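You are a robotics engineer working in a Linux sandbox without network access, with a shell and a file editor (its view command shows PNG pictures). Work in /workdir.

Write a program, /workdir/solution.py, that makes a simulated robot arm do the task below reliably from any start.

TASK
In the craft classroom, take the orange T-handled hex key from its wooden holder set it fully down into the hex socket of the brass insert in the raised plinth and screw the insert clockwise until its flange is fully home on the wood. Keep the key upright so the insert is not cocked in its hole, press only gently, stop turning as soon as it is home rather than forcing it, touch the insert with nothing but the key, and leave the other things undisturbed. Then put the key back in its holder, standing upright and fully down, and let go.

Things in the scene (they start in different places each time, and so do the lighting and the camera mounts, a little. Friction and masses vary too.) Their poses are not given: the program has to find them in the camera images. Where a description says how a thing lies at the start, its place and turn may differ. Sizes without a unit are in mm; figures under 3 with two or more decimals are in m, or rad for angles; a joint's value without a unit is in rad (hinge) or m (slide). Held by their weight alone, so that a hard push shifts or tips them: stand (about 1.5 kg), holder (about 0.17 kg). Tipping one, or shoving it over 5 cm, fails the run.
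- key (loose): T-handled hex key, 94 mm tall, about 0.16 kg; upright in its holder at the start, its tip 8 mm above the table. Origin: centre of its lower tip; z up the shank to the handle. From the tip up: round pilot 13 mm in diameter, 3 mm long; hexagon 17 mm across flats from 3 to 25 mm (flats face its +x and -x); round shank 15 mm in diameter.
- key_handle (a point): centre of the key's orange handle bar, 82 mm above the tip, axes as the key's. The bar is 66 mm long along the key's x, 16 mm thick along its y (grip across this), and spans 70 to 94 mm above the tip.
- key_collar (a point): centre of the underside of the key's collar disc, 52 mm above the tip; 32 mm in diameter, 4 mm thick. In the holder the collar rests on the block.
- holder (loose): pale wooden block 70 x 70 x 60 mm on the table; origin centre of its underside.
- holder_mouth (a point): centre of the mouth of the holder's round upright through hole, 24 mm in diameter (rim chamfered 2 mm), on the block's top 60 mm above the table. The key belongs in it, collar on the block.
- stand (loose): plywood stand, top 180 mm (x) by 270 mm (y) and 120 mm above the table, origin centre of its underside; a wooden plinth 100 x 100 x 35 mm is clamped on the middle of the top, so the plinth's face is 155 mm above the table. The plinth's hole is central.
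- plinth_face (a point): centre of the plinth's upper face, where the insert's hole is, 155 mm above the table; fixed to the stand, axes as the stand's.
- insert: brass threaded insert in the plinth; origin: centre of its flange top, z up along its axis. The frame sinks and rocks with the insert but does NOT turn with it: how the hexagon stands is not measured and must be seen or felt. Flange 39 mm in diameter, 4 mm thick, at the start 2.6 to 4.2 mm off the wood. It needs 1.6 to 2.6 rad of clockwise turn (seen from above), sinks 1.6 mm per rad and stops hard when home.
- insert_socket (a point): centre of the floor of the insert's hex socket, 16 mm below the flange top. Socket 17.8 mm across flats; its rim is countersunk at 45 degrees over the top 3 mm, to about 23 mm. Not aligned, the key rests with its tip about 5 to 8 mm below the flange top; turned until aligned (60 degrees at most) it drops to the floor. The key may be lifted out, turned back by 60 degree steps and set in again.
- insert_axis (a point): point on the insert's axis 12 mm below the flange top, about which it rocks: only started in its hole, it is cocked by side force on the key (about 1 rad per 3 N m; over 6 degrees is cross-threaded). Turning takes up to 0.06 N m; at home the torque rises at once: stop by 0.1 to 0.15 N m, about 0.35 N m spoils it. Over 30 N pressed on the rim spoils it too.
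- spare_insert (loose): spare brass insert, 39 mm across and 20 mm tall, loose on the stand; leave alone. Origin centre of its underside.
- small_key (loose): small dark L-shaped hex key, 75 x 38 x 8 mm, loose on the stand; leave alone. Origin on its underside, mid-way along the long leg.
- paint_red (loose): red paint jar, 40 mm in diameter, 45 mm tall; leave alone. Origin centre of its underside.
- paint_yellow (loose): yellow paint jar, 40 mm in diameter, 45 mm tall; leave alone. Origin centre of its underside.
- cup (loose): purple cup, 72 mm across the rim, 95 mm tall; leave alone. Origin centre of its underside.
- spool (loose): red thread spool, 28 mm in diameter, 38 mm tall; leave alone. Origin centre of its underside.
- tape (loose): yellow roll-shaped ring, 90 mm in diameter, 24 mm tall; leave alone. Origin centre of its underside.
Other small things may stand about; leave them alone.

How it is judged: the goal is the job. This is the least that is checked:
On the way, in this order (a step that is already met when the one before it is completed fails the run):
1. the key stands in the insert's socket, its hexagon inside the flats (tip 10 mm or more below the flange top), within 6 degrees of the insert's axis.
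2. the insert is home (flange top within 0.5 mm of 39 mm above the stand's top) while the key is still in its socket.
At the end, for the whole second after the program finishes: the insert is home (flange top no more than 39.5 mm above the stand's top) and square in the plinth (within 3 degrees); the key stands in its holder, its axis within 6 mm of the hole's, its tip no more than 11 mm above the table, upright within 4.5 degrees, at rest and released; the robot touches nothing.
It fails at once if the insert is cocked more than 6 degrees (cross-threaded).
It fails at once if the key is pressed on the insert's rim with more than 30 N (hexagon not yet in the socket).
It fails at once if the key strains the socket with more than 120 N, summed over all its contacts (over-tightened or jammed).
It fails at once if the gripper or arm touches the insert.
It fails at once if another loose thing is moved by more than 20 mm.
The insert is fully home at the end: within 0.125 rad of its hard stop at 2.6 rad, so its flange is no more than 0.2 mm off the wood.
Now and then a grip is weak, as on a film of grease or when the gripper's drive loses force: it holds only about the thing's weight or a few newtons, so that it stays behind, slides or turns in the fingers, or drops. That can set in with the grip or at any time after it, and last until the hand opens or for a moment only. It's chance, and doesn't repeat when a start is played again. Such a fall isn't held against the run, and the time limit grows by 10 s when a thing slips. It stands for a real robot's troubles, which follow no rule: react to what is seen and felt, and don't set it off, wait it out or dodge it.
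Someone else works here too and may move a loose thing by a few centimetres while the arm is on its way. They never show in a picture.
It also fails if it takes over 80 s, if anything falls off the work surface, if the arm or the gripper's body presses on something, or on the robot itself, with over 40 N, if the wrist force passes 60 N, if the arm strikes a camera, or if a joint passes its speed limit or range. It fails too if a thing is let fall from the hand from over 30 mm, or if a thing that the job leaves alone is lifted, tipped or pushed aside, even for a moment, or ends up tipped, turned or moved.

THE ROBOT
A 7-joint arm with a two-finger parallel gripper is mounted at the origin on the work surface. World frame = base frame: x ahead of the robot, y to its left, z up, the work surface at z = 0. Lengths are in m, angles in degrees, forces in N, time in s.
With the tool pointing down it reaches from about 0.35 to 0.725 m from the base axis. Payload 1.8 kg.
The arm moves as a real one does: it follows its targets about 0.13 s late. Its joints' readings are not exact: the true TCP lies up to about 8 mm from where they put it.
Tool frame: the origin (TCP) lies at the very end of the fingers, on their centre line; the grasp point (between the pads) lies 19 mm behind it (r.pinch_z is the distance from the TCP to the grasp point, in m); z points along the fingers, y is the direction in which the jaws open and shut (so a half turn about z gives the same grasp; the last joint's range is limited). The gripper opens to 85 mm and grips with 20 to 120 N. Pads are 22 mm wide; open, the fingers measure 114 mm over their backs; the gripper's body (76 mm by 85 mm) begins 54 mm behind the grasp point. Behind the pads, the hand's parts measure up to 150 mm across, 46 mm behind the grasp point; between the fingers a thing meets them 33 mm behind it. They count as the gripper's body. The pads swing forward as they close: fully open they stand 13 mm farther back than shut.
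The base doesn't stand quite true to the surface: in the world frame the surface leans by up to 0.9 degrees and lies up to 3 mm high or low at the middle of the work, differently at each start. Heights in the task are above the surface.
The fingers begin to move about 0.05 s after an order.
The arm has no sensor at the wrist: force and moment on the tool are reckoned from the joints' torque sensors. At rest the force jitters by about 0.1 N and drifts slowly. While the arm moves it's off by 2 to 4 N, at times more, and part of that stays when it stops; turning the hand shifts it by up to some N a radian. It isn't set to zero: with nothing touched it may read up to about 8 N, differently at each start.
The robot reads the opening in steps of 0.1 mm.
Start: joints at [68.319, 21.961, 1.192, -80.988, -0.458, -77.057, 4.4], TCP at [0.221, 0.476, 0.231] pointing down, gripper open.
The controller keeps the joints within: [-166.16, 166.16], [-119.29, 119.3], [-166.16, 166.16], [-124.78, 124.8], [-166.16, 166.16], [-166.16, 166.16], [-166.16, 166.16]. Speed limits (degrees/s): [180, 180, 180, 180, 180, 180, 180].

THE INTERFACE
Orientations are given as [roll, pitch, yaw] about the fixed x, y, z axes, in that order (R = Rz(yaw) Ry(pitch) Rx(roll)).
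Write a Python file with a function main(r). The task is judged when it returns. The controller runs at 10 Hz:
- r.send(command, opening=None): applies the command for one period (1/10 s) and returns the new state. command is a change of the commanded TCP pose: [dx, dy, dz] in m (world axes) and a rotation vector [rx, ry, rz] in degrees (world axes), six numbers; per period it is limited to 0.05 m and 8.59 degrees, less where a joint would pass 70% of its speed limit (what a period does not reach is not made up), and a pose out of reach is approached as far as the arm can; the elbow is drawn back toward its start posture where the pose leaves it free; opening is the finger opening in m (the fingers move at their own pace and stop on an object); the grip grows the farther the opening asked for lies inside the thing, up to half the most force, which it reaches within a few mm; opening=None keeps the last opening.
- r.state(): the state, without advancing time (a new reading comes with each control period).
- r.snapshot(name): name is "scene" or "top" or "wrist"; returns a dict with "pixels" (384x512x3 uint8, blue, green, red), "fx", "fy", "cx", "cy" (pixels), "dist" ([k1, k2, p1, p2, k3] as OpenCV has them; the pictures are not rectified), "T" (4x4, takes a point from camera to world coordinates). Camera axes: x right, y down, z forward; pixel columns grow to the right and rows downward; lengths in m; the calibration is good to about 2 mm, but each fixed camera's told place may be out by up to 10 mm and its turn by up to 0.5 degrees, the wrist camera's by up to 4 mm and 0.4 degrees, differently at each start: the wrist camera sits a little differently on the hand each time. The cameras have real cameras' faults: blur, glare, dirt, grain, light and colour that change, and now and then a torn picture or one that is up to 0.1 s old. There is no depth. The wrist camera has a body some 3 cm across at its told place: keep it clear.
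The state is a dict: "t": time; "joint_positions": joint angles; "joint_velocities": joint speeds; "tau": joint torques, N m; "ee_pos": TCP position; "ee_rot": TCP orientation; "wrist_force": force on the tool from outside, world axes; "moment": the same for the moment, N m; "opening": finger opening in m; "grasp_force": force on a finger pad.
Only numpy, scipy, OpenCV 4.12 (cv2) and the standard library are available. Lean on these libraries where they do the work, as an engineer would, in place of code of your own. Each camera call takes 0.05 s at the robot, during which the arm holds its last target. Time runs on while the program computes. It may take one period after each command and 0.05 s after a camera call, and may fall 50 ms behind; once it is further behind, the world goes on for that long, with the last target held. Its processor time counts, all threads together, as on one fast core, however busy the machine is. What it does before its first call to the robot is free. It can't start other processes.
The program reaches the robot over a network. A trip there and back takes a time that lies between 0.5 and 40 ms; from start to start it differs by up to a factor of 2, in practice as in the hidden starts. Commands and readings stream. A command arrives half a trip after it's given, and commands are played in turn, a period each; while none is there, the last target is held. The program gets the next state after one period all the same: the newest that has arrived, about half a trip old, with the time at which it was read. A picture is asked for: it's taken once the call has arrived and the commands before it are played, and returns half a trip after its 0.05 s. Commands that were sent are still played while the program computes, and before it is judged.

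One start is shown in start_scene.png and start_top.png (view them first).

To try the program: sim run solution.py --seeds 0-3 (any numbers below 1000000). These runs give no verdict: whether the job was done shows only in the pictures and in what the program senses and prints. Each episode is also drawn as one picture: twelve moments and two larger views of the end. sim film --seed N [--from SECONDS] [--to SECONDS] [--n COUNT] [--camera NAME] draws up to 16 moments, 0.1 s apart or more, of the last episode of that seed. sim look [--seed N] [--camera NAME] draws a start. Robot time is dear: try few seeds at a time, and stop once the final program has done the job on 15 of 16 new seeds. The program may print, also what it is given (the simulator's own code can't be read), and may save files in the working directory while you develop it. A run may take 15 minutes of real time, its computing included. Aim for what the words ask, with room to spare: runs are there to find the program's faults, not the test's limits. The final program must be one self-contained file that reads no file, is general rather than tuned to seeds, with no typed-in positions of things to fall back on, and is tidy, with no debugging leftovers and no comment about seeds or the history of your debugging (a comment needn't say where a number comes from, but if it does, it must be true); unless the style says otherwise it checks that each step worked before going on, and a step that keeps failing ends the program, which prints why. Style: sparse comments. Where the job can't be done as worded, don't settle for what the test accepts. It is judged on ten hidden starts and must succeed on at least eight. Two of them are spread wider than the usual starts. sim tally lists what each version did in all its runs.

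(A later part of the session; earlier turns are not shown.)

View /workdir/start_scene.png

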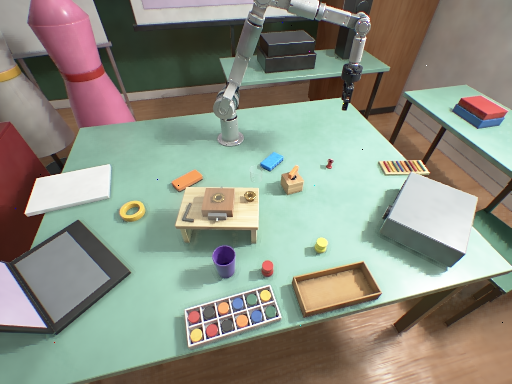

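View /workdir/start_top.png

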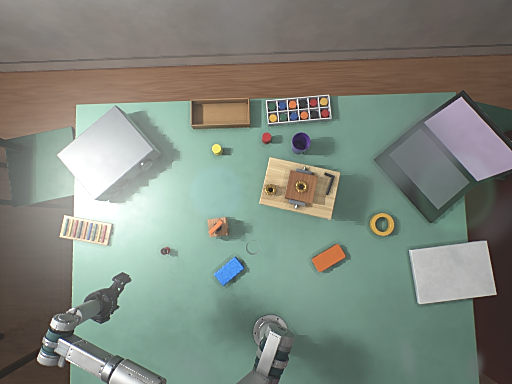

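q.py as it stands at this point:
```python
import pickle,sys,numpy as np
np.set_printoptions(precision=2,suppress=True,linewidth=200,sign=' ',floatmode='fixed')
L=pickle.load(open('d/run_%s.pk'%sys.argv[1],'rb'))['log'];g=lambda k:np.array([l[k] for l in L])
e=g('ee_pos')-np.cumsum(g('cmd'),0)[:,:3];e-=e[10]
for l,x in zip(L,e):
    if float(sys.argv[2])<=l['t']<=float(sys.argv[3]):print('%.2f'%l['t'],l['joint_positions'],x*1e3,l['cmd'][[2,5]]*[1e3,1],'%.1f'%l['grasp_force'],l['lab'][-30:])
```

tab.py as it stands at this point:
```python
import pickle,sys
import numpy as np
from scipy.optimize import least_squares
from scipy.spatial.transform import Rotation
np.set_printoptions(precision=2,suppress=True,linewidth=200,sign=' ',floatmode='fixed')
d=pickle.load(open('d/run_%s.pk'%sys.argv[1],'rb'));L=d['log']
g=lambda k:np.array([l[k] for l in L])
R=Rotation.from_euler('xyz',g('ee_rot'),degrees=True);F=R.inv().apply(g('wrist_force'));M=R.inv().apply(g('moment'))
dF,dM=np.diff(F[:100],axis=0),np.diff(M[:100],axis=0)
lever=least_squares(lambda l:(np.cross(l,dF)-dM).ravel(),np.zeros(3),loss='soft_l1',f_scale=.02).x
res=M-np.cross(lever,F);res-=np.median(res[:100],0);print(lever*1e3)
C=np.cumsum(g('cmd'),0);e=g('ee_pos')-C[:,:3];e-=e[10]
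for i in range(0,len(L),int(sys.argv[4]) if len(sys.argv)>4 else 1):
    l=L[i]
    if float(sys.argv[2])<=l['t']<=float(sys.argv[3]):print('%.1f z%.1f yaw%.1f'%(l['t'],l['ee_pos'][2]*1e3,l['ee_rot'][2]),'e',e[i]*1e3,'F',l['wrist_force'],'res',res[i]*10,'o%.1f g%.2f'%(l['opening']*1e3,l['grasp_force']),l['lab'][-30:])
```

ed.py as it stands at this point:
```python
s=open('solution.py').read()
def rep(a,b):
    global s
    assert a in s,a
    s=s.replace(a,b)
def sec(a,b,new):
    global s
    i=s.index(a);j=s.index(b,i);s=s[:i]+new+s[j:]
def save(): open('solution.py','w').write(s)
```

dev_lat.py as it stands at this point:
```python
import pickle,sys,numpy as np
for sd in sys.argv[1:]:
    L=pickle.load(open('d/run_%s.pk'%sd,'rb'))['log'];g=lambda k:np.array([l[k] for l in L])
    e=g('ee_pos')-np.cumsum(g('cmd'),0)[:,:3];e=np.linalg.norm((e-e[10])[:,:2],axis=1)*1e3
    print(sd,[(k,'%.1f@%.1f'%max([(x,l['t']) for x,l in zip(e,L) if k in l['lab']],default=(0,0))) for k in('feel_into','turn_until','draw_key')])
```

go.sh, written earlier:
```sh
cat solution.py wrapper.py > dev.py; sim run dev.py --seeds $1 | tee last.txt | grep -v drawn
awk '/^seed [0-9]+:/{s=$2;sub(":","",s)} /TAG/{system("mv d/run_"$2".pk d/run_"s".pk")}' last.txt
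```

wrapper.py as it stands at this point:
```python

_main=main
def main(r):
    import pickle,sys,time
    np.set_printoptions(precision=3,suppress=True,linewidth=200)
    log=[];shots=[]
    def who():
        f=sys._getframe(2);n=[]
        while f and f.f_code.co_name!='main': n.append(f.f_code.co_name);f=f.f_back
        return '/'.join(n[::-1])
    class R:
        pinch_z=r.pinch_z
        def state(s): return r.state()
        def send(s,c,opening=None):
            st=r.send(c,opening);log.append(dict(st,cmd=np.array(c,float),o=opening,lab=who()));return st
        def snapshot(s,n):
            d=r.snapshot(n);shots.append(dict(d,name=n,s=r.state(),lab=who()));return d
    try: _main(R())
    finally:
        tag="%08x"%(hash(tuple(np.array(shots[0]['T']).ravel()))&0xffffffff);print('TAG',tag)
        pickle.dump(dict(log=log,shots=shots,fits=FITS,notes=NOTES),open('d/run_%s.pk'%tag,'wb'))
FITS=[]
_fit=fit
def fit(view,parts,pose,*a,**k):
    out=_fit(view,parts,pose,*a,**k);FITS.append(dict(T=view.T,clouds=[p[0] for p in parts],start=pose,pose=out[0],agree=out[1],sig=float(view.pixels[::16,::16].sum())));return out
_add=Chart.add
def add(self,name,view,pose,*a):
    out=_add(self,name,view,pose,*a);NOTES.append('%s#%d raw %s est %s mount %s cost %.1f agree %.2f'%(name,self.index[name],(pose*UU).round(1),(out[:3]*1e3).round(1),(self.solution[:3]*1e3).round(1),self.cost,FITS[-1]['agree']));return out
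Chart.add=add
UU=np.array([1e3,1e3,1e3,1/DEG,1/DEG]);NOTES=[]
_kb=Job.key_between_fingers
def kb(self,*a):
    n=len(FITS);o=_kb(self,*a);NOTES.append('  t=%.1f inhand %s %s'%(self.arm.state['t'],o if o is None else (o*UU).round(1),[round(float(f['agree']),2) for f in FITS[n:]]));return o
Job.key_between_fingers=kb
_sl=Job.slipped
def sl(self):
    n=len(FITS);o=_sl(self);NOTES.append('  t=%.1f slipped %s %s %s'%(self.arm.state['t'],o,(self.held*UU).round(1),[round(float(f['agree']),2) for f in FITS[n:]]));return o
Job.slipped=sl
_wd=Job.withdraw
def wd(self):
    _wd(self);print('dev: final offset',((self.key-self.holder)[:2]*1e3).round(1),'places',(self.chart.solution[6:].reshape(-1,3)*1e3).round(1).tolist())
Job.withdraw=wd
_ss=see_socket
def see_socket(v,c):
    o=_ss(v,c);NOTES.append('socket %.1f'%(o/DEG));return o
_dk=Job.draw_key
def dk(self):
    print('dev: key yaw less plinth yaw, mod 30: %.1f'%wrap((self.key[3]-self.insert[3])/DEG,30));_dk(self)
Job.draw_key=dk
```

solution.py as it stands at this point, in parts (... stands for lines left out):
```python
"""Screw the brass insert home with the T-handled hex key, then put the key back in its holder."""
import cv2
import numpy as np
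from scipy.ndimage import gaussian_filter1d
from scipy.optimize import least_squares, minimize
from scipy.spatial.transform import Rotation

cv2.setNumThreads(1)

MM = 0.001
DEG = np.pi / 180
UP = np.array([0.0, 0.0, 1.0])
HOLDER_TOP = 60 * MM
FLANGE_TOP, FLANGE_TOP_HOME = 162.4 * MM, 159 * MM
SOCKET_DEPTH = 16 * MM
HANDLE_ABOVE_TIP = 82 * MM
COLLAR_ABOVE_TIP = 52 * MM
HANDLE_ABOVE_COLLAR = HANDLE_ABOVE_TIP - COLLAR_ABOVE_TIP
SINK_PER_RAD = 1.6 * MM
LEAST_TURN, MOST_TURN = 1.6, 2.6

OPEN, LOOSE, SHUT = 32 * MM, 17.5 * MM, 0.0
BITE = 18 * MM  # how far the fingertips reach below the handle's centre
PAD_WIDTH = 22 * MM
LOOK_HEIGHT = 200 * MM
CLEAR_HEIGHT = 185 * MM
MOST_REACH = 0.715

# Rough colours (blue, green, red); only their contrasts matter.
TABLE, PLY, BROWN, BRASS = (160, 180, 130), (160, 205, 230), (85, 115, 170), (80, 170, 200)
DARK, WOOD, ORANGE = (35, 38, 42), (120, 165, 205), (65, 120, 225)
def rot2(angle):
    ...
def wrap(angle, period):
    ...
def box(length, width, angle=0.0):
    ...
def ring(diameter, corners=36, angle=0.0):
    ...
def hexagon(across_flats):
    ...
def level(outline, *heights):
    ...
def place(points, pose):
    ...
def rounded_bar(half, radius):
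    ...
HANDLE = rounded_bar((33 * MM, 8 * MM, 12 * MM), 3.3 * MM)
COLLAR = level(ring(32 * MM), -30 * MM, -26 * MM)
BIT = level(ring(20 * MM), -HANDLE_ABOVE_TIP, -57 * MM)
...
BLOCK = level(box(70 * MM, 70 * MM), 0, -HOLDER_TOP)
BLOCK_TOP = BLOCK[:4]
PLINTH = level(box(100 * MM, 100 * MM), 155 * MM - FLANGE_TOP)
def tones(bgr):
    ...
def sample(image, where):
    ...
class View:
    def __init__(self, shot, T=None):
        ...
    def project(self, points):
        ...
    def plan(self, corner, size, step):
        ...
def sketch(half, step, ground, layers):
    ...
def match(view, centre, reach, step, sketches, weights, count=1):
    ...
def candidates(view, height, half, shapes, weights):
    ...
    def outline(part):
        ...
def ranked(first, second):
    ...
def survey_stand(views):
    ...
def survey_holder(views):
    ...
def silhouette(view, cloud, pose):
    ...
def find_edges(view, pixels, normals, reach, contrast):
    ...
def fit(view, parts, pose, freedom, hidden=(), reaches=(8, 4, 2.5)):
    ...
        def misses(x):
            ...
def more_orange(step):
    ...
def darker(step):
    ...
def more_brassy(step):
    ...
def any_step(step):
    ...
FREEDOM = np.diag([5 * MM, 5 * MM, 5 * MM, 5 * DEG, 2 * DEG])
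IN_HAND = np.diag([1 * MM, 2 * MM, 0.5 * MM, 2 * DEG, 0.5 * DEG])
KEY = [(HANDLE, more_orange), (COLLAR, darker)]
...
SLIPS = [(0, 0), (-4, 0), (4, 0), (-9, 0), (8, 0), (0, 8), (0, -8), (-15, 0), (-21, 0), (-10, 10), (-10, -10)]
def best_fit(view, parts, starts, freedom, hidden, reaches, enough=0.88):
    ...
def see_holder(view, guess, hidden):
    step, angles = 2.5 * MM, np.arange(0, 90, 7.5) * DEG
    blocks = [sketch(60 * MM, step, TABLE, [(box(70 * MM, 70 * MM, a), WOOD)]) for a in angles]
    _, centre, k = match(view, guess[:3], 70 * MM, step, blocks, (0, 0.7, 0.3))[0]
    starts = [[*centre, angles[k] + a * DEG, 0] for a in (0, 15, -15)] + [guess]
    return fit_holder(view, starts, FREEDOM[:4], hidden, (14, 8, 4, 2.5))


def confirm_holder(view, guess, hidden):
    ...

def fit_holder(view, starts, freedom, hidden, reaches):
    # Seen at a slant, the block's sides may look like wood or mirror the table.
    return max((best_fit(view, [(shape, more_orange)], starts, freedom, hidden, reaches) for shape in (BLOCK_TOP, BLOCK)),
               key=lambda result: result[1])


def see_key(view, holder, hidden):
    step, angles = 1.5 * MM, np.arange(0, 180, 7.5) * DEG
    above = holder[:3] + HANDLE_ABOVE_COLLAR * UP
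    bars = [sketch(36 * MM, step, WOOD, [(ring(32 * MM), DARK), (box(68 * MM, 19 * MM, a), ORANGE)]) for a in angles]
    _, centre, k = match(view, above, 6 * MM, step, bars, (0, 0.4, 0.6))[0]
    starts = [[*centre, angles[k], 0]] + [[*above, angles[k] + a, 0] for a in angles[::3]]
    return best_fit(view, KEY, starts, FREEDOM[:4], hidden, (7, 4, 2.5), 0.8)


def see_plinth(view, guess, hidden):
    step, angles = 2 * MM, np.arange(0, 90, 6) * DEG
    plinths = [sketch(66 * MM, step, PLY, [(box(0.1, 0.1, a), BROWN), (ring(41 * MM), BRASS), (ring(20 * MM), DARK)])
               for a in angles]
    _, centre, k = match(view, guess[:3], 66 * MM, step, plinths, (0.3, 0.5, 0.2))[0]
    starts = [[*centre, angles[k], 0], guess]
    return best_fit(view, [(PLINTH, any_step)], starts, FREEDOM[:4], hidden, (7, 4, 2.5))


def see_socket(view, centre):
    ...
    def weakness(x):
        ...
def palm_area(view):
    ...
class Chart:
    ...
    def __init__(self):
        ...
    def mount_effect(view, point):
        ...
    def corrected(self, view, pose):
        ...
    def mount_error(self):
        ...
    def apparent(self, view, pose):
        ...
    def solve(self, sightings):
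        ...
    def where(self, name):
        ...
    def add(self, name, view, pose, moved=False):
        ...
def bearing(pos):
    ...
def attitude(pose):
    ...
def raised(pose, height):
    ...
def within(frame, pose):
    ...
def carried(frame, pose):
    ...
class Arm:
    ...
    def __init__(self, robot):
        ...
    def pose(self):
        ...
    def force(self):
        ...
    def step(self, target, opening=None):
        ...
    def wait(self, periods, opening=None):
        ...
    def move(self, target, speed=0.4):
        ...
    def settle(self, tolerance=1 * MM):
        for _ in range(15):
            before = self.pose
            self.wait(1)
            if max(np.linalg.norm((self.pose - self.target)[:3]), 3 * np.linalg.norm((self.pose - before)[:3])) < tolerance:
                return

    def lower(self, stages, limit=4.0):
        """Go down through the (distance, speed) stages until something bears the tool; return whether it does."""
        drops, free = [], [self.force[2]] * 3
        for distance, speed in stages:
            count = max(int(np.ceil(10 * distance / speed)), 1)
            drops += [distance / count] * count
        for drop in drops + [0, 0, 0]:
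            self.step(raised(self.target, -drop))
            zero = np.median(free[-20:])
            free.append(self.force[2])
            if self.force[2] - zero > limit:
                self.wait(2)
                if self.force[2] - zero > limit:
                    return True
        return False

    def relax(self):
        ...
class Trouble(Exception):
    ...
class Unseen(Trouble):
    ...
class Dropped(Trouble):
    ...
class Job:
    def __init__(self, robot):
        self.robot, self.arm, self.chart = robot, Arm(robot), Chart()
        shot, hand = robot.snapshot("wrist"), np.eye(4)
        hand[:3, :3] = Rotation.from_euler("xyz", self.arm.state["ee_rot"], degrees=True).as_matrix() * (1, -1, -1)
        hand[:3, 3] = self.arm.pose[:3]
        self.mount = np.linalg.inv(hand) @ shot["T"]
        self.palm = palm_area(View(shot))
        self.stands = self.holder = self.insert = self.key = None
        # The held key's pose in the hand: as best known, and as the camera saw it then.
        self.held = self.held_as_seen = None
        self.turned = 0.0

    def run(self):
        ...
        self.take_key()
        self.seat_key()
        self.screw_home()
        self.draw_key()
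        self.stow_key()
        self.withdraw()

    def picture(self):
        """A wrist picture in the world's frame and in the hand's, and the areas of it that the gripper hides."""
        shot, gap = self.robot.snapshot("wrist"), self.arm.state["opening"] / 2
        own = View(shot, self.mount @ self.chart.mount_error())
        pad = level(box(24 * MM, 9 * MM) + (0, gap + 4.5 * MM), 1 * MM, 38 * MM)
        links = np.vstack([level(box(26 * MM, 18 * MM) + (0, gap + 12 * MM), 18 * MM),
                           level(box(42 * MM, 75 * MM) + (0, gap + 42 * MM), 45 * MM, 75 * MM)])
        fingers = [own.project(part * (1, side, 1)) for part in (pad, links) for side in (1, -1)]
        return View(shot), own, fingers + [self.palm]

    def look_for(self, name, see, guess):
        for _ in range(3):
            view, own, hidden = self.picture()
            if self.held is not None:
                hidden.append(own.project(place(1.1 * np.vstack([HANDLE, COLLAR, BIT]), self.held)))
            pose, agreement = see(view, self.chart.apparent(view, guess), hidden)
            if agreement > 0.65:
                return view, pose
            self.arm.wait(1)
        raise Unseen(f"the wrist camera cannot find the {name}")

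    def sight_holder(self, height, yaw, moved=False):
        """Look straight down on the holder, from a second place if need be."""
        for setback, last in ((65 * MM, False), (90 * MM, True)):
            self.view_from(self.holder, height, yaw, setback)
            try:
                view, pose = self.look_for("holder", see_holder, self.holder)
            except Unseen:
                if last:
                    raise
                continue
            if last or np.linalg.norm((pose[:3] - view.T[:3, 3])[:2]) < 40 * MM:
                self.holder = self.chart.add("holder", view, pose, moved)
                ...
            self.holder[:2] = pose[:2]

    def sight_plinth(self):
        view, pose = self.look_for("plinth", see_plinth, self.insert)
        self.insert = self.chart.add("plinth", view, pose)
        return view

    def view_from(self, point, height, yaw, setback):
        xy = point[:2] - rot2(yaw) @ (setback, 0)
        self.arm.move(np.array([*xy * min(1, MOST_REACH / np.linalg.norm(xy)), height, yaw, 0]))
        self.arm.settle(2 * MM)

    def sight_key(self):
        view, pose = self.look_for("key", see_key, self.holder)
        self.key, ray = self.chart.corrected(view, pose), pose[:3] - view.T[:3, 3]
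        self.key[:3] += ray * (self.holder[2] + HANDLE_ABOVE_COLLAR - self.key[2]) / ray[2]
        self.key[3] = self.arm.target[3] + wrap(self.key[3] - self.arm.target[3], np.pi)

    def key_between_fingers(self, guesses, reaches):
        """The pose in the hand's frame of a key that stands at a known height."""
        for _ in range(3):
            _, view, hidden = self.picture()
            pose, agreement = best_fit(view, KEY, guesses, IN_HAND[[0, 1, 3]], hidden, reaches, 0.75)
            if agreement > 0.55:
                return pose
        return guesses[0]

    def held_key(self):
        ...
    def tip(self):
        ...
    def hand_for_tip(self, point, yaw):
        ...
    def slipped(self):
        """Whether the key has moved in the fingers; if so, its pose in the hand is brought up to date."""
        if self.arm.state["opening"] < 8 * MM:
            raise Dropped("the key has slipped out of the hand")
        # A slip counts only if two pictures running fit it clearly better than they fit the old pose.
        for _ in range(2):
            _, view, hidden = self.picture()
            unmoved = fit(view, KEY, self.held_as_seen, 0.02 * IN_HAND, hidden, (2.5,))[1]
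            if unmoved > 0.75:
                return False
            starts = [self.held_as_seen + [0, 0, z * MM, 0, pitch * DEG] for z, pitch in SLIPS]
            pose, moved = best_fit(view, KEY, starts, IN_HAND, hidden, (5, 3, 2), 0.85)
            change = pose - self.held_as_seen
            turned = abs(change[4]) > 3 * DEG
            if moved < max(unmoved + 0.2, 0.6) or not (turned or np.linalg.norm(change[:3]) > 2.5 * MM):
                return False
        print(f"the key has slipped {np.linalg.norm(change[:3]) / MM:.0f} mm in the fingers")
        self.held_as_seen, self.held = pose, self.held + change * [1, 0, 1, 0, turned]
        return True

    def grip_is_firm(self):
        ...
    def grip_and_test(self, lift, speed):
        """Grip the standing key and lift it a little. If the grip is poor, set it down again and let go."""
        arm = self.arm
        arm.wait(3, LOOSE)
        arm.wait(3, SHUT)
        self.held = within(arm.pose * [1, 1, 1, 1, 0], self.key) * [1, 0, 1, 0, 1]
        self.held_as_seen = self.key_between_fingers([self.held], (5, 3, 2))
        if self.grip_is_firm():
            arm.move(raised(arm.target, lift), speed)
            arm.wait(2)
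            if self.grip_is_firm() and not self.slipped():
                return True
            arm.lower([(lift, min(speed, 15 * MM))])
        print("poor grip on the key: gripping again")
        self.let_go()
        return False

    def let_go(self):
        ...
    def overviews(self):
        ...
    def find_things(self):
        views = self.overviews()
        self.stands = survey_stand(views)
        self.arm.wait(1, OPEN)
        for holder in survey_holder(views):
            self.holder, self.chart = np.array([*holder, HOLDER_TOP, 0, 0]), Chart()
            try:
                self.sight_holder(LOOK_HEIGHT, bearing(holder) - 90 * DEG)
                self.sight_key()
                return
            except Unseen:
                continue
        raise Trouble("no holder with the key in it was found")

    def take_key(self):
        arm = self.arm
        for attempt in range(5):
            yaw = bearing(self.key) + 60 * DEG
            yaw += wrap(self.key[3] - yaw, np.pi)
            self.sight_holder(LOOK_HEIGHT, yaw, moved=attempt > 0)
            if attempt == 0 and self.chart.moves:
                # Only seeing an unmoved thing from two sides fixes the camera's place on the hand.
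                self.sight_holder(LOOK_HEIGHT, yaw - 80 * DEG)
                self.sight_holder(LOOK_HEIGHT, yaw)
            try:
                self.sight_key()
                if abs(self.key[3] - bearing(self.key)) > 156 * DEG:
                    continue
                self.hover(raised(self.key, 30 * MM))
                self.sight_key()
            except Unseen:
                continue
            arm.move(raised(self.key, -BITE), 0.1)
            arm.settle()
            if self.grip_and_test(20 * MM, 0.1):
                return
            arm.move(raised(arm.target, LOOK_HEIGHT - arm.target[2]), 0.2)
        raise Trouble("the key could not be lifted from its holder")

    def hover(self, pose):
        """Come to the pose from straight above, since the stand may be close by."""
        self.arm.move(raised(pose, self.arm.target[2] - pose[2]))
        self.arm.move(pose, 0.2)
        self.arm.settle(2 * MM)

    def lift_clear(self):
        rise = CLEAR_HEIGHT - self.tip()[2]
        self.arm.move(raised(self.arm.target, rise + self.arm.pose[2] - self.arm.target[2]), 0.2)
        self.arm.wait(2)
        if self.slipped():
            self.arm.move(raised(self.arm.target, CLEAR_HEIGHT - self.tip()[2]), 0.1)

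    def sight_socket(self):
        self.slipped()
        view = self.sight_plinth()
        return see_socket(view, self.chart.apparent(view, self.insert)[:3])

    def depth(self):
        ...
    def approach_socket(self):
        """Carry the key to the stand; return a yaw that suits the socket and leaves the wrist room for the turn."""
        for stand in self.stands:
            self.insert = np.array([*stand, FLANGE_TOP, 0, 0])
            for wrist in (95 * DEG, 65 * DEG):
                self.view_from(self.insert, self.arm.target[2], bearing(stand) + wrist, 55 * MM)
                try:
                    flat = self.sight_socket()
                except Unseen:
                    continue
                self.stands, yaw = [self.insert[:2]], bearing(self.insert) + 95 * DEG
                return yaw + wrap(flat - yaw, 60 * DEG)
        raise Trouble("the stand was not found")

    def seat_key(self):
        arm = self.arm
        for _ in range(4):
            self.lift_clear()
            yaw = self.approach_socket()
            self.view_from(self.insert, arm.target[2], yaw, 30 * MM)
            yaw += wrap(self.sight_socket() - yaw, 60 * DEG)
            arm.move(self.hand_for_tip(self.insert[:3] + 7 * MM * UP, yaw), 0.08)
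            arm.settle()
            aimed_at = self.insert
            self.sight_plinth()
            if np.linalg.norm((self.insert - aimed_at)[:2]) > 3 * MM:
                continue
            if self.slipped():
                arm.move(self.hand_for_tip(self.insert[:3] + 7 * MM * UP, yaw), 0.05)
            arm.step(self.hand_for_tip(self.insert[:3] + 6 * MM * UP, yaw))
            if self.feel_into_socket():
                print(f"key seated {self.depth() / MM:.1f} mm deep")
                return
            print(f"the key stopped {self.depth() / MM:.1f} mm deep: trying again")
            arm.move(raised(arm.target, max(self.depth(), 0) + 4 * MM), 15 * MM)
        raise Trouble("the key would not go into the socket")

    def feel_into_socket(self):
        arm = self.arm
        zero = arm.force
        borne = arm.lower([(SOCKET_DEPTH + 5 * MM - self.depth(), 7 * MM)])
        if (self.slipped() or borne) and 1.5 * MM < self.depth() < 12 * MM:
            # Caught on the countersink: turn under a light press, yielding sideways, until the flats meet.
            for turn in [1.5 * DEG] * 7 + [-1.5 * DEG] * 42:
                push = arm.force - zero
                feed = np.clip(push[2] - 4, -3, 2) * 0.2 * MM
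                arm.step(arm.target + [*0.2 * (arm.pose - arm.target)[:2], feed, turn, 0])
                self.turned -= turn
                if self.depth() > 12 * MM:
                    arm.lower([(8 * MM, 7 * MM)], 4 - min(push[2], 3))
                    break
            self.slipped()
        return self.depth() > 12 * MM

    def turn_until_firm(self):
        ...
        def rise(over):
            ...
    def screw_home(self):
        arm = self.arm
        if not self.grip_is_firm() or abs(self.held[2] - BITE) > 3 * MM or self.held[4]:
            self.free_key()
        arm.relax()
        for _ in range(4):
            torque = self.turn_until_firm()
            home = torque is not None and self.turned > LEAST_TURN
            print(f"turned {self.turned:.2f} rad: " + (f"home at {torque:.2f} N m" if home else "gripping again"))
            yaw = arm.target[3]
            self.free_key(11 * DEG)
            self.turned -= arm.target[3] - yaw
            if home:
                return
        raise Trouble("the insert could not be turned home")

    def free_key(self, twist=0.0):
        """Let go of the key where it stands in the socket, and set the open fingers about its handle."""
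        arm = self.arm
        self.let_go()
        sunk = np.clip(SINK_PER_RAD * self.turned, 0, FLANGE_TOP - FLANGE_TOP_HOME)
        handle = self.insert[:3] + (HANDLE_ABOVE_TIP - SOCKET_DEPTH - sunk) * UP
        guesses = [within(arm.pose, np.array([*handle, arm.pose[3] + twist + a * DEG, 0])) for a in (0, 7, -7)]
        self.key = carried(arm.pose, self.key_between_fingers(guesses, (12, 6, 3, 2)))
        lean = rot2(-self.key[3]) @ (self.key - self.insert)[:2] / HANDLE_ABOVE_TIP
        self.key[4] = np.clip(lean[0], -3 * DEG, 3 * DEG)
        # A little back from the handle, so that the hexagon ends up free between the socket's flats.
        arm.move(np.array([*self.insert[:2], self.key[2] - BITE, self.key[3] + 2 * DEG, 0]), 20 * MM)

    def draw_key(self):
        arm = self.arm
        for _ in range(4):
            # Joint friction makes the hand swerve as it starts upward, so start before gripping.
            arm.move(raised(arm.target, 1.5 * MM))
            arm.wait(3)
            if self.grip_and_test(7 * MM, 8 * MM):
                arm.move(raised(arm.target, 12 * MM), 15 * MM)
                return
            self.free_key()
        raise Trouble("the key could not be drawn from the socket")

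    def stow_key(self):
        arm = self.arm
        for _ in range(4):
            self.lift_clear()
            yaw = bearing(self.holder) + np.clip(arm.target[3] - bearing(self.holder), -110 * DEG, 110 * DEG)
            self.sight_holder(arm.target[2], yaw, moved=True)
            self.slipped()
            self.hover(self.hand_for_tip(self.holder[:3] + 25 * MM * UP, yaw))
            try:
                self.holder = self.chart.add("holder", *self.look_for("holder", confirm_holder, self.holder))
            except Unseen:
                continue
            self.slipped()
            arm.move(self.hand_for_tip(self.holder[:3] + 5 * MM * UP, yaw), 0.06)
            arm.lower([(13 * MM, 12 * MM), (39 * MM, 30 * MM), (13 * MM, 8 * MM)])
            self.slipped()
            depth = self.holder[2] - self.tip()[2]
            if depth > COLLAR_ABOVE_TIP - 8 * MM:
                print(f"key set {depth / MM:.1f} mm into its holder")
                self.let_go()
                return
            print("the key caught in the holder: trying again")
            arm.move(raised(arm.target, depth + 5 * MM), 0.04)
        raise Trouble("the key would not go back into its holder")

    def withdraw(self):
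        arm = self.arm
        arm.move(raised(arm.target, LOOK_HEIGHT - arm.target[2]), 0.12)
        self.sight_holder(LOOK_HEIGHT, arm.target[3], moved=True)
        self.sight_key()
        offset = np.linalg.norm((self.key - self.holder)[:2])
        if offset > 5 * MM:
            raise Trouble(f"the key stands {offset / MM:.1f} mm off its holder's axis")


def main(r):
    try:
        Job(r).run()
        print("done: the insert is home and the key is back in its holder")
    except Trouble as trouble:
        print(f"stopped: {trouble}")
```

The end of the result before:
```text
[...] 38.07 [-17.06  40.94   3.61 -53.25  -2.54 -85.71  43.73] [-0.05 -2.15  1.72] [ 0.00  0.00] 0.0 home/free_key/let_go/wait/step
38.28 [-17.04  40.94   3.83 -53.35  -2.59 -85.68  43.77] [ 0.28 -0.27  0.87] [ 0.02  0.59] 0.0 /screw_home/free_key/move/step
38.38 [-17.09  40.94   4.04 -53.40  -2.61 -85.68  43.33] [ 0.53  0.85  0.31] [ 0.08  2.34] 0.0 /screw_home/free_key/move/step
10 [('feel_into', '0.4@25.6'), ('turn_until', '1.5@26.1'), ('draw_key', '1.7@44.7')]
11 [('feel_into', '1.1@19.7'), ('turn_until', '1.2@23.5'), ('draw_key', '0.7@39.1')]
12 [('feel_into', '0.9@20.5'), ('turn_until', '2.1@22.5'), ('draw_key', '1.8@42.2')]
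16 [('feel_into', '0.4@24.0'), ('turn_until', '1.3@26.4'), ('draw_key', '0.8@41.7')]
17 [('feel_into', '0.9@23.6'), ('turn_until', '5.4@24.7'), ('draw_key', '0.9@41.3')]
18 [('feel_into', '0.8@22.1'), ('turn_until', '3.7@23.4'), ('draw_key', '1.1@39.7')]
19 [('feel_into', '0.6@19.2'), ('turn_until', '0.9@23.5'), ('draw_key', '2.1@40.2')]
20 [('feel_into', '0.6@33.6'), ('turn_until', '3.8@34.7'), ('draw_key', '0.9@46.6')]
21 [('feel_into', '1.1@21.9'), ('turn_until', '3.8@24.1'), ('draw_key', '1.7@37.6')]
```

```bash
cd /workdir; python3 q.py 17 22.6 25.2; python3 tab.py 17 22 25.4 2; python3 q.py 21 23 24.5
```

```text
22.64 [  6.32  22.62   3.35 -81.64  -1.42 -75.71 -97.22] [ 0.56 -0.61  0.88] [-0.70  0.00] 61.0 ey/feel_into_socket/lower/step
22.74 [  6.38  22.66   3.27 -81.70  -1.39 -75.63 -97.25] [ 0.53 -0.61  0.93] [-0.70  0.00] 61.0 ey/feel_into_socket/lower/step
22.84 [  6.44  22.69   3.19 -81.75  -1.36 -75.54 -97.27] [ 0.53 -0.61  1.04] [-0.70  0.00] 61.0 ey/feel_into_socket/lower/step
22.94 [  6.49  22.72   3.11 -81.81  -1.33 -75.45 -97.30] [ 0.50 -0.58  1.09] [-0.70  0.00] 61.0 ey/feel_into_socket/lower/step
23.04 [  6.52  22.75   3.03 -81.87  -1.27 -75.35 -97.32] [ 0.49 -0.65  1.09] [-0.70  0.00] 61.0 ey/feel_into_socket/lower/step
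23.14 [  6.54  22.79   2.96 -81.94  -1.20 -75.25 -97.35] [ 0.46 -0.72  1.07] [-0.70  0.00] 61.0 ey/feel_into_socket/lower/step
23.24 [  6.59  22.82   2.89 -82.00  -1.18 -75.16 -97.37] [ 0.46 -0.70  1.08] [-0.70  0.00] 61.0 ey/feel_into_socket/lower/step
23.34 [  6.66  22.85   2.82 -82.07  -1.18 -75.06 -97.39] [ 0.44 -0.61  1.10] [-0.70  0.00] 61.0 ey/feel_into_socket/lower/step
23.44 [  6.71  22.89   2.75 -82.13  -1.15 -74.96 -97.41] [ 0.43 -0.64  1.11] [-0.70  0.00] 61.0 ey/feel_into_socket/lower/step
23.54 [  6.72  22.92   2.69 -82.20  -1.09 -74.86 -97.43] [ 0.41 -0.71  1.07] [-0.70  0.00] 61.0 ey/feel_into_socket/lower/step
23.64 [  6.75  22.96   2.63 -82.26  -1.06 -74.76 -97.45] [ 0.40 -0.82  1.06] [-0.70  0.00] 61.0 ey/feel_into_socket/lower/step
23.74 [  6.81  22.99   2.56 -82.33  -1.06 -74.67 -97.47] [ 0.37 -0.82  1.05] [-0.70  0.00] 61.0 ey/feel_into_socket/lower/step
23.84 [  6.86  23.02   2.50 -82.40  -1.04 -74.57 -97.76] [ 0.36 -0.76  1.07] [-0.70  0.00] 61.0 ey/feel_into_socket/lower/step
23.94 [  6.91  23.05   2.44 -82.45  -1.03 -74.48 -97.82] [ 0.37 -0.75  1.22] [-0.70  0.00] 61.3 ey/feel_into_socket/lower/step
24.04 [  6.98  23.04   2.38 -82.48  -1.05 -74.43 -97.74] [ 0.38 -0.75  1.85] [-0.70  0.00] 61.6 ey/feel_into_socket/lower/step
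24.14 [  7.04  23.03   2.32 -82.51  -1.06 -74.38 -97.68] [ 0.39 -0.72  1.79] [ 0.00  0.00] 62.0 el_into_socket/lower/wait/step
24.24 [  7.08  23.03   2.26 -82.52  -1.04 -74.35 -97.67] [ 0.42 -0.71  1.76] [ 0.00  0.00] 62.2 el_into_socket/lower/wait/step
24.41 [  7.12  23.04   2.21 -82.52  -1.03 -74.34 -97.67] [ 0.39 -0.72 -0.03] [ 1.76  0.00] 62.2 run/screw_home/relax/step
24.51 [  7.13  23.09   2.17 -82.56  -0.75 -74.41 -97.67] [-0.51  0.34 -0.89] [ 0.00  0.00] 0.0 home/turn_until_firm/wait/step
24.61 [  7.39  23.12   2.17 -82.55  -0.80 -74.55 -97.67] [-1.37  2.39 -1.06] [ 0.00  0.00] 0.0 home/turn_until_firm/wait/step
24.71 [  7.47  23.12   2.19 -82.55  -0.46 -74.55 -97.66] [-1.81  5.03 -1.39] [ 0.00  0.00] 0.0 home/turn_until_firm/wait/step
24.81 [  7.38  23.12   2.07 -82.55  -0.79 -74.50 -97.50] [-1.12  1.51 -1.09] [ 0.00 -1.40] 0.0 crew_home/turn_until_firm/step
24.91 [  7.48  23.15   1.86 -82.55  -0.82 -74.47 -96.63] [-1.06  0.47 -1.21] [ 0.00 -1.40] 0.1 crew_home/turn_until_firm/step
25.01 [  7.61  23.19   1.62 -82.51  -0.62 -74.47 -95.44] [-1.16  0.72 -1.35] [ 0.00 -1.40] 0.1 crew_home/turn_until_firm/step
25.11 [  7.76  23.23   1.33 -82.39  -0.56 -74.49 -94.15] [-0.68 -0.02 -0.84] [ 0.00 -1.40] 0.1 crew_home/turn_until_firm/step
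[ -48.02  164.88 -180.77]
22.1 z224.2 yaw107.0 e [ 0.12 -0.02  1.00] F [ 0.82 -0.44 -2.64] res [-3.29 -0.70  0.25] o14.9 g61.02 ey/feel_into_socket/lower/step
22.3 z222.8 yaw107.0 e [ 0.11 -0.03  0.99] F [ 0.75  0.18 -2.69] res [-3.20 -0.38  0.43] o14.9 g61.02 ey/feel_into_socket/lower/step
22.5 z221.9 yaw107.0 e [ 0.41 -0.49  1.53] F [ 1.19 -0.12 -0.38] res [-1.49 -0.69  0.09] o14.9 g61.15 ey/feel_into_socket/lower/step
22.7 z219.9 yaw107.0 e [ 0.53 -0.61  0.93] F [ 2.07  0.21 -1.48] res [-4.42 -2.95 -0.45] o14.9 g61.03 ey/feel_into_socket/lower/step
22.9 z218.7 yaw107.0 e [ 0.50 -0.58  1.09] F [ 1.62 -0.96 -1.53] res [-5.95 -3.35 -0.20] o14.9 g61.04 ey/feel_into_socket/lower/step
23.1 z217.3 yaw106.9 e [ 0.46 -0.72  1.07] F [ 3.03 -1.58 -1.16] res [-7.11 -3.24 -0.19] o14.9 g61.04 ey/feel_into_socket/lower/step
23.3 z215.9 yaw107.0 e [ 0.44 -0.61  1.10] F [ 3.53 -0.98 -1.57] res [-8.07 -3.92 -0.38] o14.9 g61.04 ey/feel_into_socket/lower/step
23.5 z214.5 yaw106.9 e [ 0.41 -0.71  1.07] F [ 3.76 -0.51 -1.06] res [-9.53 -4.10 -0.27] o14.9 g61.04 ey/feel_into_socket/lower/step
23.7 z213.1 yaw106.9 e [ 0.37 -0.82  1.05] F [ 5.38 -1.53 -1.48] res [-9.66 -4.23 -0.37] o14.9 g61.04 ey/feel_into_socket/lower/step
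23.9 z211.9 yaw107.3 e [ 0.37 -0.75  1.22] F [ 3.37 -1.57  0.23] res [-7.75 -3.40 -0.16] o14.9 g61.34 ey/feel_into_socket/lower/step
24.1 z211.7 yaw107.2 e [ 0.39 -0.72  1.79] F [ 1.91 -1.58  6.09] res [ 6.91  0.87 -0.27] o14.9 g62.02 el_into_socket/lower/wait/step
24.4 z211.7 yaw107.1 e [ 0.39 -0.72 -0.03] F [ 1.46 -1.59  7.77] res [10.27  1.95 -0.36] o14.9 g62.20 run/screw_home/relax/step
24.6 z210.7 yaw107.3 e [-1.37  2.39 -1.06] F [ 3.73 -2.20  0.95] res [ 1.48 -1.51 -0.91] o17.5 g0.04 home/turn_until_firm/wait/step
24.8 z210.6 yaw107.0 e [-1.12  1.51 -1.09] F [ 4.13  1.26 -0.67] res [ 0.65 -0.19 -0.12] o17.5 g0.04 crew_home/turn_until_firm/step
25.0 z210.4 yaw104.7 e [-1.16  0.72 -1.35] F [ 2.47  1.07 -0.88] res [-0.73  0.38  0.19] o17.5 g0.06 crew_home/turn_until_firm/step
25.2 z211.2 yaw101.9 e [-0.39 -0.02 -0.52] F [ 2.58  1.32 -1.18] res [-0.16  0.16 -0.04] o17.5 g0.08 crew_home/turn_until_firm/step
23.08 [ 28.77  19.37   0.91 -88.26  -0.30 -72.29 -81.30] [ 0.31  0.45  1.09] [-0.69  0.00] 61.7 ey/feel_into_socket/lower/step
23.18 [ 28.80  19.41   0.86 -88.32  -0.28 -72.19 -81.30] [ 0.30  0.44  1.08] [-0.69  0.00] 61.7 ey/feel_into_socket/lower/step
23.28 [ 28.84  19.43   0.81 -88.37  -0.26 -72.12 -81.30] [ 0.30  0.42  1.30] [-0.69  0.00] 61.9 ey/feel_into_socket/lower/step
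23.38 [ 28.88  19.42   0.76 -88.40  -0.26 -72.06 -81.30] [ 0.33  0.39  1.90] [-0.69  0.00] 62.4 ey/feel_into_socket/lower/step
23.48 [ 28.92  19.42   0.71 -88.43  -0.25 -72.01 -81.30] [ 0.37  0.34  1.83] [ 0.00  0.00] 62.8 el_into_socket/lower/wait/step
23.58 [ 28.95  19.42   0.67 -88.43  -0.24 -71.99 -81.30] [ 0.37  0.37  1.80] [ 0.00  0.00] 62.9 el_into_socket/lower/wait/step
23.75 [ 28.99  19.41   0.62 -88.43  -0.22 -71.98 -81.30] [ 0.39  0.35  0.04] [ 1.80  0.00] 62.8 run/screw_home/relax/step
23.85 [ 29.00  19.47   0.59 -88.50  -0.34 -72.17 -81.30] [-0.58 -0.99 -0.76] [ 0.00  0.00] 0.0 home/turn_until_firm/wait/step
23.95 [ 28.89  19.50   0.50 -88.50  -0.40 -72.46 -81.33] [-1.13 -3.60 -0.88] [ 0.00  0.00] 0.0 home/turn_until_firm/wait/step
24.05 [ 28.81  19.50   0.48 -88.51  -0.30 -72.36 -81.36] [-0.69 -3.74 -1.01] [ 0.00  0.00] 0.0 home/turn_until_firm/wait/step
24.15 [ 28.85  19.50   0.44 -88.51  -0.23 -72.35 -81.29] [-0.82 -3.37 -1.00] [ 0.00 -1.40] 0.0 crew_home/turn_until_firm/step
24.25 [ 29.07  19.53   0.28 -88.51  -0.13 -72.29 -80.41] [-1.22 -2.35 -1.30] [ 0.00 -1.40] 0.0 crew_home/turn_until_firm/step
24.35 [ 29.33  19.57   0.05 -88.49  -0.07 -72.26 -79.19] [-1.49 -1.78 -1.45] [ 0.00 -1.40] 0.1 crew_home/turn_until_firm/step
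24.45 [ 29.55  19.61  -0.20 -88.39   0.07 -72.24 -77.89] [-1.31 -0.90 -1.15] [ 0.00 -1.40] 0.1 crew_home/turn_until_firm/step
```

```bash
cd /workdir; python3 - <<'E'
from ed import *
rep('''    def lower(self, stages, limit=4.0):
        """Go down through the (distance, speed) stages until something bears the tool; return whether it does."""''','''    def yielded(self):
        """The target, moved part of the way to where the hand has been pushed sideways."""
        return self.target + 0.4 * (self.pose - self.target) * [1, 1, 0, 0, 0]

    def lower(self, stages, limit=4.0, yield_below=-np.inf):
        """Go down through the (distance, speed) stages until something bears the tool; return whether it does."""''')
rep("self.step(raised(self.target, -drop))","self.step(raised(self.yielded() if self.pose[2] < yield_below else self.target, -drop))")
rep("arm.lower([(SOCKET_DEPTH + 5 * MM - self.depth(), 7 * MM)])","arm.lower([(SOCKET_DEPTH + 5 * MM - self.depth(), 7 * MM)], yield_below=engaged)")
rep("        zero = arm.force\n","        zero, engaged = arm.force[2], arm.pose[2] + self.depth() - 6 * MM\n")
sec("                push = arm.force - zero","                    break",'''                push = arm.force[2] - zero
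                arm.step(arm.yielded() + [0, 0, np.clip(push - 4, -3, 2) * 0.15 * MM, turn, 0])
                self.turned -= turn
                if self.depth() > 9.5 * MM:
                    arm.lower([(SOCKET_DEPTH + 4 * MM - self.depth(), 7 * MM)], yield_below=engaged)
''')
rep("self.depth() < 12 * MM:","self.depth() < 9.5 * MM:")
rep("stages, limit=4.0, yield_below","stages, yield_below");rep("zero > limit","zero > TOUCH_FORCE")
rep("push - 4,","push - TOUCH_FORCE,")
rep("LOOK_HEIGHT = 200","TOUCH_FORCE = 4.0\nLOOK_HEIGHT = 200")
sec("        self.held = self.held_as_seen = None","    def picture",'''        self.held = self.held_as_seen = self.held_picture = None
        self.turned, self.home = 0.0, False

    def run(self):
        self.find_things()
        in_socket = False
        for _ in range(3):
            try:
                if not self.home:
                    if not in_socket:
                        self.take_key()
                        self.seat_key()
                    self.screw_home()
                elif not in_socket:
                    return
                self.draw_key()
                self.stow_key()
                return self.check_stowed()
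            except Dropped as trouble:
                print(trouble)
                in_socket = self.find_dropped_key()
        raise Trouble("the key keeps slipping out of the hand")

''')
rep("as best known, and as the camera saw it then.","as best known, as the camera saw it then, and that picture.")
rep('''        xy = point[:2] - rot2(yaw) @ (setback, 0)
''','''        if height > self.arm.target[2] + 10 * MM:
            self.rise_to(height)
        xy = point[:2] - rot2(yaw) @ (setback, 0)
''')
rep("    def view_from","    def rise_to(self, height):\n        self.arm.move(raised(self.arm.target, height - self.arm.target[2]), 0.18)\n\n    def view_from")
rep("            arm.move(raised(arm.target, LOOK_HEIGHT - arm.target[2]), 0.2)\n","")
sec("    def sight_key","        self.key[3] = self.arm",'''    def sight_key(self, guess=None):
        """Find the key that stands about at guess, by default in the holder."""
        guess = raised(self.holder, HANDLE_ABOVE_COLLAR) if guess is None else guess
        view, pose = self.look_for("key", see_key, guess)
        self.key, ray = self.chart.corrected(view, pose), pose[:3] - view.T[:3, 3]
        self.key[:3] += ray * (guess[2] - self.key[2]) / ray[2]
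''')
rep("def see_key(view, holder, hidden)","def see_key(view, guess, hidden)")
rep("    above = holder[:3] + HANDLE_ABOVE_COLLAR * UP\n","");rep("match(view, above,","match(view, guess[:3],");rep("[*above,","[*guess[:3],")
rep('''            if agreement > 0.55:
                return pose
        return guesses[0]
''','''            if agreement > 0.55:
                return pose, view
        return guesses[0], view
''')
rep("of a key that stands at a known height.","of a key that stands at a known height, and the picture of it.")
rep("self.held_as_seen = self.key_between","self.held_as_seen, self.held_picture = self.key_between")
rep("(12, 6, 3, 2)))","(12, 6, 3, 2))[0])")
sec("        # A slip counts","        return True\n\n    def grip_is",'''        # A new pose counts only if it fits two new pictures better than the old pose does, and the old picture worse.
        for _ in range(2):
            _, view, hidden = self.picture()
            unmoved = key_agreement(view, self.held_as_seen, hidden)
            if unmoved > 0.75:
                return False
            starts = [self.held_as_seen + [0, 0, z * MM, 0, pitch * DEG] for z, pitch in SLIPS]
            pose, moved = best_fit(view, KEY, starts, IN_HAND, hidden, (5, 3, 2), 0.85)
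            change = pose - self.held_as_seen
            tilted = abs(change[4]) > 3 * DEG
            if moved < max(unmoved + 0.2, 0.6) or not (tilted or np.linalg.norm(change[:3]) > 2.5 * MM):
                return False
            old, new = (key_agreement(self.held_picture, p, hidden) for p in (self.held_as_seen, pose))
            if new > old - 0.1:
                return False
        print(f"the key has slipped {np.linalg.norm(change[:3]) / MM:.0f} mm in the fingers")
        self.held = self.held + change * [1, 0, 1, 0, tilted]
        self.held_as_seen, self.held_picture = pose, view
''')
rep("def see_plinth","def key_agreement(view, pose, hidden):\n    return fit(view, KEY, pose, 0.02 * IN_HAND, hidden, (2.5,))[1]\n\n\ndef see_plinth")
rep('''            arm.move(raised(self.key, -BITE), 0.1)''','''            if np.linalg.norm((self.key - arm.target)[:2]) > 5 * MM:
                continue
            arm.move(raised(self.key, -BITE), 0.1)''')
rep("self.arm.target[2] - pose[2]))","self.arm.target[2] - pose[2]), 0.18)")
sec("    def lift_clear","    def sight_socket",'''    def carry_height(self):
        return CLEAR_HEIGHT + HANDLE_ABOVE_TIP - self.held[2]

    def lift_clear(self):
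        self.rise_to(self.carry_height())
        self.arm.wait(1)
        self.slipped()

''')
rep("self.view_from(self.insert, self.arm.target[2],","self.view_from(self.insert, self.carry_height(),")
rep("self.sight_holder(arm.target[2], yaw, moved=True)","self.sight_holder(self.carry_height(), yaw, moved=True)")
sec("    def seat_key","            if self.feel_into",'''    def aim_at_socket(self, yaw):
        """Bring the tip just above the socket; return whether the stand is still seen where it was."""
        try:
            self.view_from(self.insert, self.carry_height(), yaw, 30 * MM)
            yaw += wrap(self.sight_socket() - yaw, 60 * DEG)
            self.arm.move(self.hand_for_tip(self.insert[:3] + 7 * MM * UP, yaw), 0.08)
            self.arm.settle()
            aimed_at = self.insert
            self.sight_plinth()
        except Unseen:
            return False
        if np.linalg.norm((self.insert - aimed_at)[:2]) > 3 * MM:
            return False
        if self.slipped():
            self.arm.move(self.hand_for_tip(self.insert[:3] + 7 * MM * UP, yaw), 0.05)
        self.arm.step(self.hand_for_tip(self.insert[:3] + 6 * MM * UP, yaw))
        return True

    def seat_key(self):
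        arm = self.arm
        for _ in range(4):
            self.lift_clear()
            if not self.aim_at_socket(self.approach_socket()):
                continue
''')
sec("        if not self.grip_is_firm() or abs","    def free_key",'''        if self.held is not None:
            arm.relax()
            arm.wait(2)
            if not self.grip_is_firm() or abs(self.held[2] - BITE) > 3 * MM or self.held[4]:
                self.free_key()
        for _ in range(4):
            torque = self.turn_until_firm()
            self.home = torque is not None and self.turned > LEAST_TURN
            self.turned -= LOST_MOTION
            print(f"turned {self.turned:.2f} rad: " + (f"home at {torque:.2f} N m" if self.home else "gripping again"))
            self.free_key(LOST_MOTION)
            if self.home:
                return
        raise Trouble("the insert could not be turned home")

    def key_in_socket(self, yaw):
        sunk = np.clip(SINK_PER_RAD * self.turned, 0, FLANGE_TOP - FLANGE_TOP_HOME)
        return np.array([*self.insert[:3] + (HANDLE_ABOVE_TIP - SOCKET_DEPTH - sunk) * UP, yaw, 0])

''')
rep("OPEN, LOOSE, SHUT","LOST_MOTION = 14 * DEG  # the hand's turn that the loose grip and half the socket's play take up\n\nOPEN, LOOSE, SHUT")
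rep("2.6\n\nLOST","2.6\nLOST")
sec("        self.let_go()\n        sunk","        self.key = carried",'''        yaw = arm.target[3] + twist
        self.let_go()
        guesses = [within(arm.pose, self.key_in_socket(yaw + a * DEG)) for a in (0, 5, -5)]
''')
sec("        # A little back","\n    def draw_key","        arm.move(raised(self.key_in_socket(yaw), -BITE), 20 * MM)\n")
sec("    def withdraw","        self.sight_key()",'''    def check_stowed(self):
        self.sight_holder(LOOK_HEIGHT, self.yaw_at_holder(), moved=True)
''')
rep("yaw = bearing(self.holder) + np.clip(arm.target[3] - bearing(self.holder), -110 * DEG, 110 * DEG)","yaw = self.yaw_at_holder()")
rep("    def stow_key",'''    def yaw_at_holder(self):
        return bearing(self.holder) + np.clip(self.arm.target[3] - bearing(self.holder), -110 * DEG, 110 * DEG)

    def stow_key''')
rep('''off its holder's axis")
''','''off its holder's axis")

    def find_dropped_key(self):
        """Return True with the fingers about the key if it stands in the socket, False if it stands in the holder."""
        arm = self.arm
        self.let_go()
        if "plinth" in self.chart.index and np.linalg.norm((arm.target - self.insert)[:2]) < 0.1:
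            guess = self.key_in_socket(arm.target[3])
            self.view_from(guess, guess[2] + 25 * MM, guess[3], 0)
            with suppress(Unseen):
                self.sight_key(guess)
                arm.move(raised(self.key, 25 * MM))
                arm.move(raised(self.key, -BITE), 0.06)
                self.free_key()
                return True
        try:
            self.sight_holder(max(arm.target[2], LOOK_HEIGHT), self.yaw_at_holder(), moved=True)
            self.sight_key()
        except Unseen:
            raise Trouble("the key has fallen over, and the program cannot stand it up again") from None
        return False
''')
rep("import cv2\n","from contextlib import suppress\n\nimport cv2\n")
save()
E
sed -i 's/Job.withdraw/Job.check_stowed/;s/(self.key\[3\]-self.insert\[3\])/(self.arm.target[3]-self.insert[3])/' wrapper.py
cat > inject.py <<'E'
_ss2=see_socket
def see_socket(v,c): return _ss2(v,c)+22*DEG
_lc=Job.lift_clear;N=[0]
def lc(self):
    N[0]+=1
    if N[0]==1:
        self.arm.move(raised(self.arm.target,-.012));self.arm.wait(3,.03);self.arm.move(raised(self.arm.target,.06));self.arm.wait(4,0)
    _lc(self)
Job.lift_clear=lc
E
cat > inject2.py <<'E'
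_gt=Job.grip_and_test;N=[0]
def gt(self,*a):
    o=_gt(self,*a);N[0]+=1
    if N[0]==2:
        self.arm.lower([(.005,.01)]);self.arm.wait(3,.03);self.arm.move(raised(self.arm.target,.036),.08);self.arm.wait(2);self.arm.wait(4,0)
    return o
Job.grip_and_test=gt
_ss2=see_socket
def see_socket(v,c): return _ss2(v,c)-11*DEG
E
sed -i 's/wrapper.py >/wrapper.py $2 >/' go.sh; sh go.sh 21 inject.py; sh go.sh 17 inject2.py; python3 dev_lat.py 21 17
```

```text
seed 21: stopped at 12.91 s: the program stopped with an error, or used up its computing time (12.91 s, 0.23 s of it while the program computed)
  peaks (forces smoothed over 0.04 s; joint_speed as a share of its limit): {'wrist_N': 3.32, 'joint_speed': 0.44}
  printed:
    Traceback (most recent call last):
      File "/workdir/dev.py", line 940, in main
        try: _main(R())
             ~~~~~^^^^^
      File "/workdir/dev.py", line 919, in main
        Job(r).run()
        ~~~~~~~~~~^^
      File "/workdir/dev.py", line 521, in run
        self.take_key()
        ~~~~~~~~~~~~~^^
      File "/workdir/dev.py", line 702, in take_key
        if self.grip_and_test(20 * MM, 0.1):
           ~~~~~~~~~~~~~~~~~~^^^^^^^^^^^^^^
      File "/workdir/dev.py", line 645, in grip_and_test
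        self.held_as_seen, self.held_picture = self.key_between_fingers([self.held], (5, 3, 2))
                                               ~~~~~~~~~~~~~~~~~~~~~~~~^^^^^^^^^^^^^^^^^^^^^^^^
      File "/workdir/dev.py", line 955, in kb
        n=len(FITS);o=_kb(self,*a);NOTES.append('  t=%.1f inhand %s %s'%(self.arm.state['t'],o if o is None else (o*UU).round(1),[round(float(f['agree']),2) for f in FITS[n:]]));return o
                                                                                                                  ~^~~
    ValueError: setting an array element with a sequence. The requested array has an inhomogeneous shape after 1 dimensions. The detected shape was (2,) + inhomogeneous part.
    TAG 745e16fb
1 run
seed 17: stopped at 14.18 s: the program stopped with an error, or used up its computing time (14.18 s, 0.1 s of it while the program computed)
  peaks (forces smoothed over 0.04 s; joint_speed as a share of its limit): {'wrist_N': 2.49, 'joint_speed': 0.44}
  printed:
    Traceback (most recent call last):
      File "/workdir/dev.py", line 940, in main
        try: _main(R())
             ~~~~~^^^^^
      File "/workdir/dev.py", line 919, in main
        Job(r).run()
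        ~~~~~~~~~~^^
      File "/workdir/dev.py", line 521, in run
        self.take_key()
        ~~~~~~~~~~~~~^^
      File "/workdir/dev.py", line 702, in take_key
        if self.grip_and_test(20 * MM, 0.1):
           ~~~~~~~~~~~~~~~~~~^^^^^^^^^^^^^^
      File "/workdir/dev.py", line 974, in gt
        o=_gt(self,*a);N[0]+=1
      File "/workdir/dev.py", line 645, in grip_and_test
        self.held_as_seen, self.held_picture = self.key_between_fingers([self.held], (5, 3, 2))
                                               ~~~~~~~~~~~~~~~~~~~~~~~~^^^^^^^^^^^^^^^^^^^^^^^^
      File "/workdir/dev.py", line 955, in kb
        n=len(FITS);o=_kb(self,*a);NOTES.append('  t=%.1f inhand %s %s'%(self.arm.state['t'],o if o is None else (o*UU).round(1),[round(float(f['agree']),2) for f in FITS[n:]]));return o
                                                                                                                  ~^~~
    ValueError: setting an array element with a sequence. The requested array has an inhomogeneous shape after 1 dimensions. The detected shape was (2,) + inhomogeneous part.
    TAG 6b0f71b7
1 run
21 [('feel_into', '0.0@0.0'), ('turn_until', '0.0@0.0'), ('draw_key', '0.0@0.0')]
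17 [('feel_into', '0.0@0.0'), ('turn_until', '0.0@0.0'), ('draw_key', '0.0@0.0')]
```

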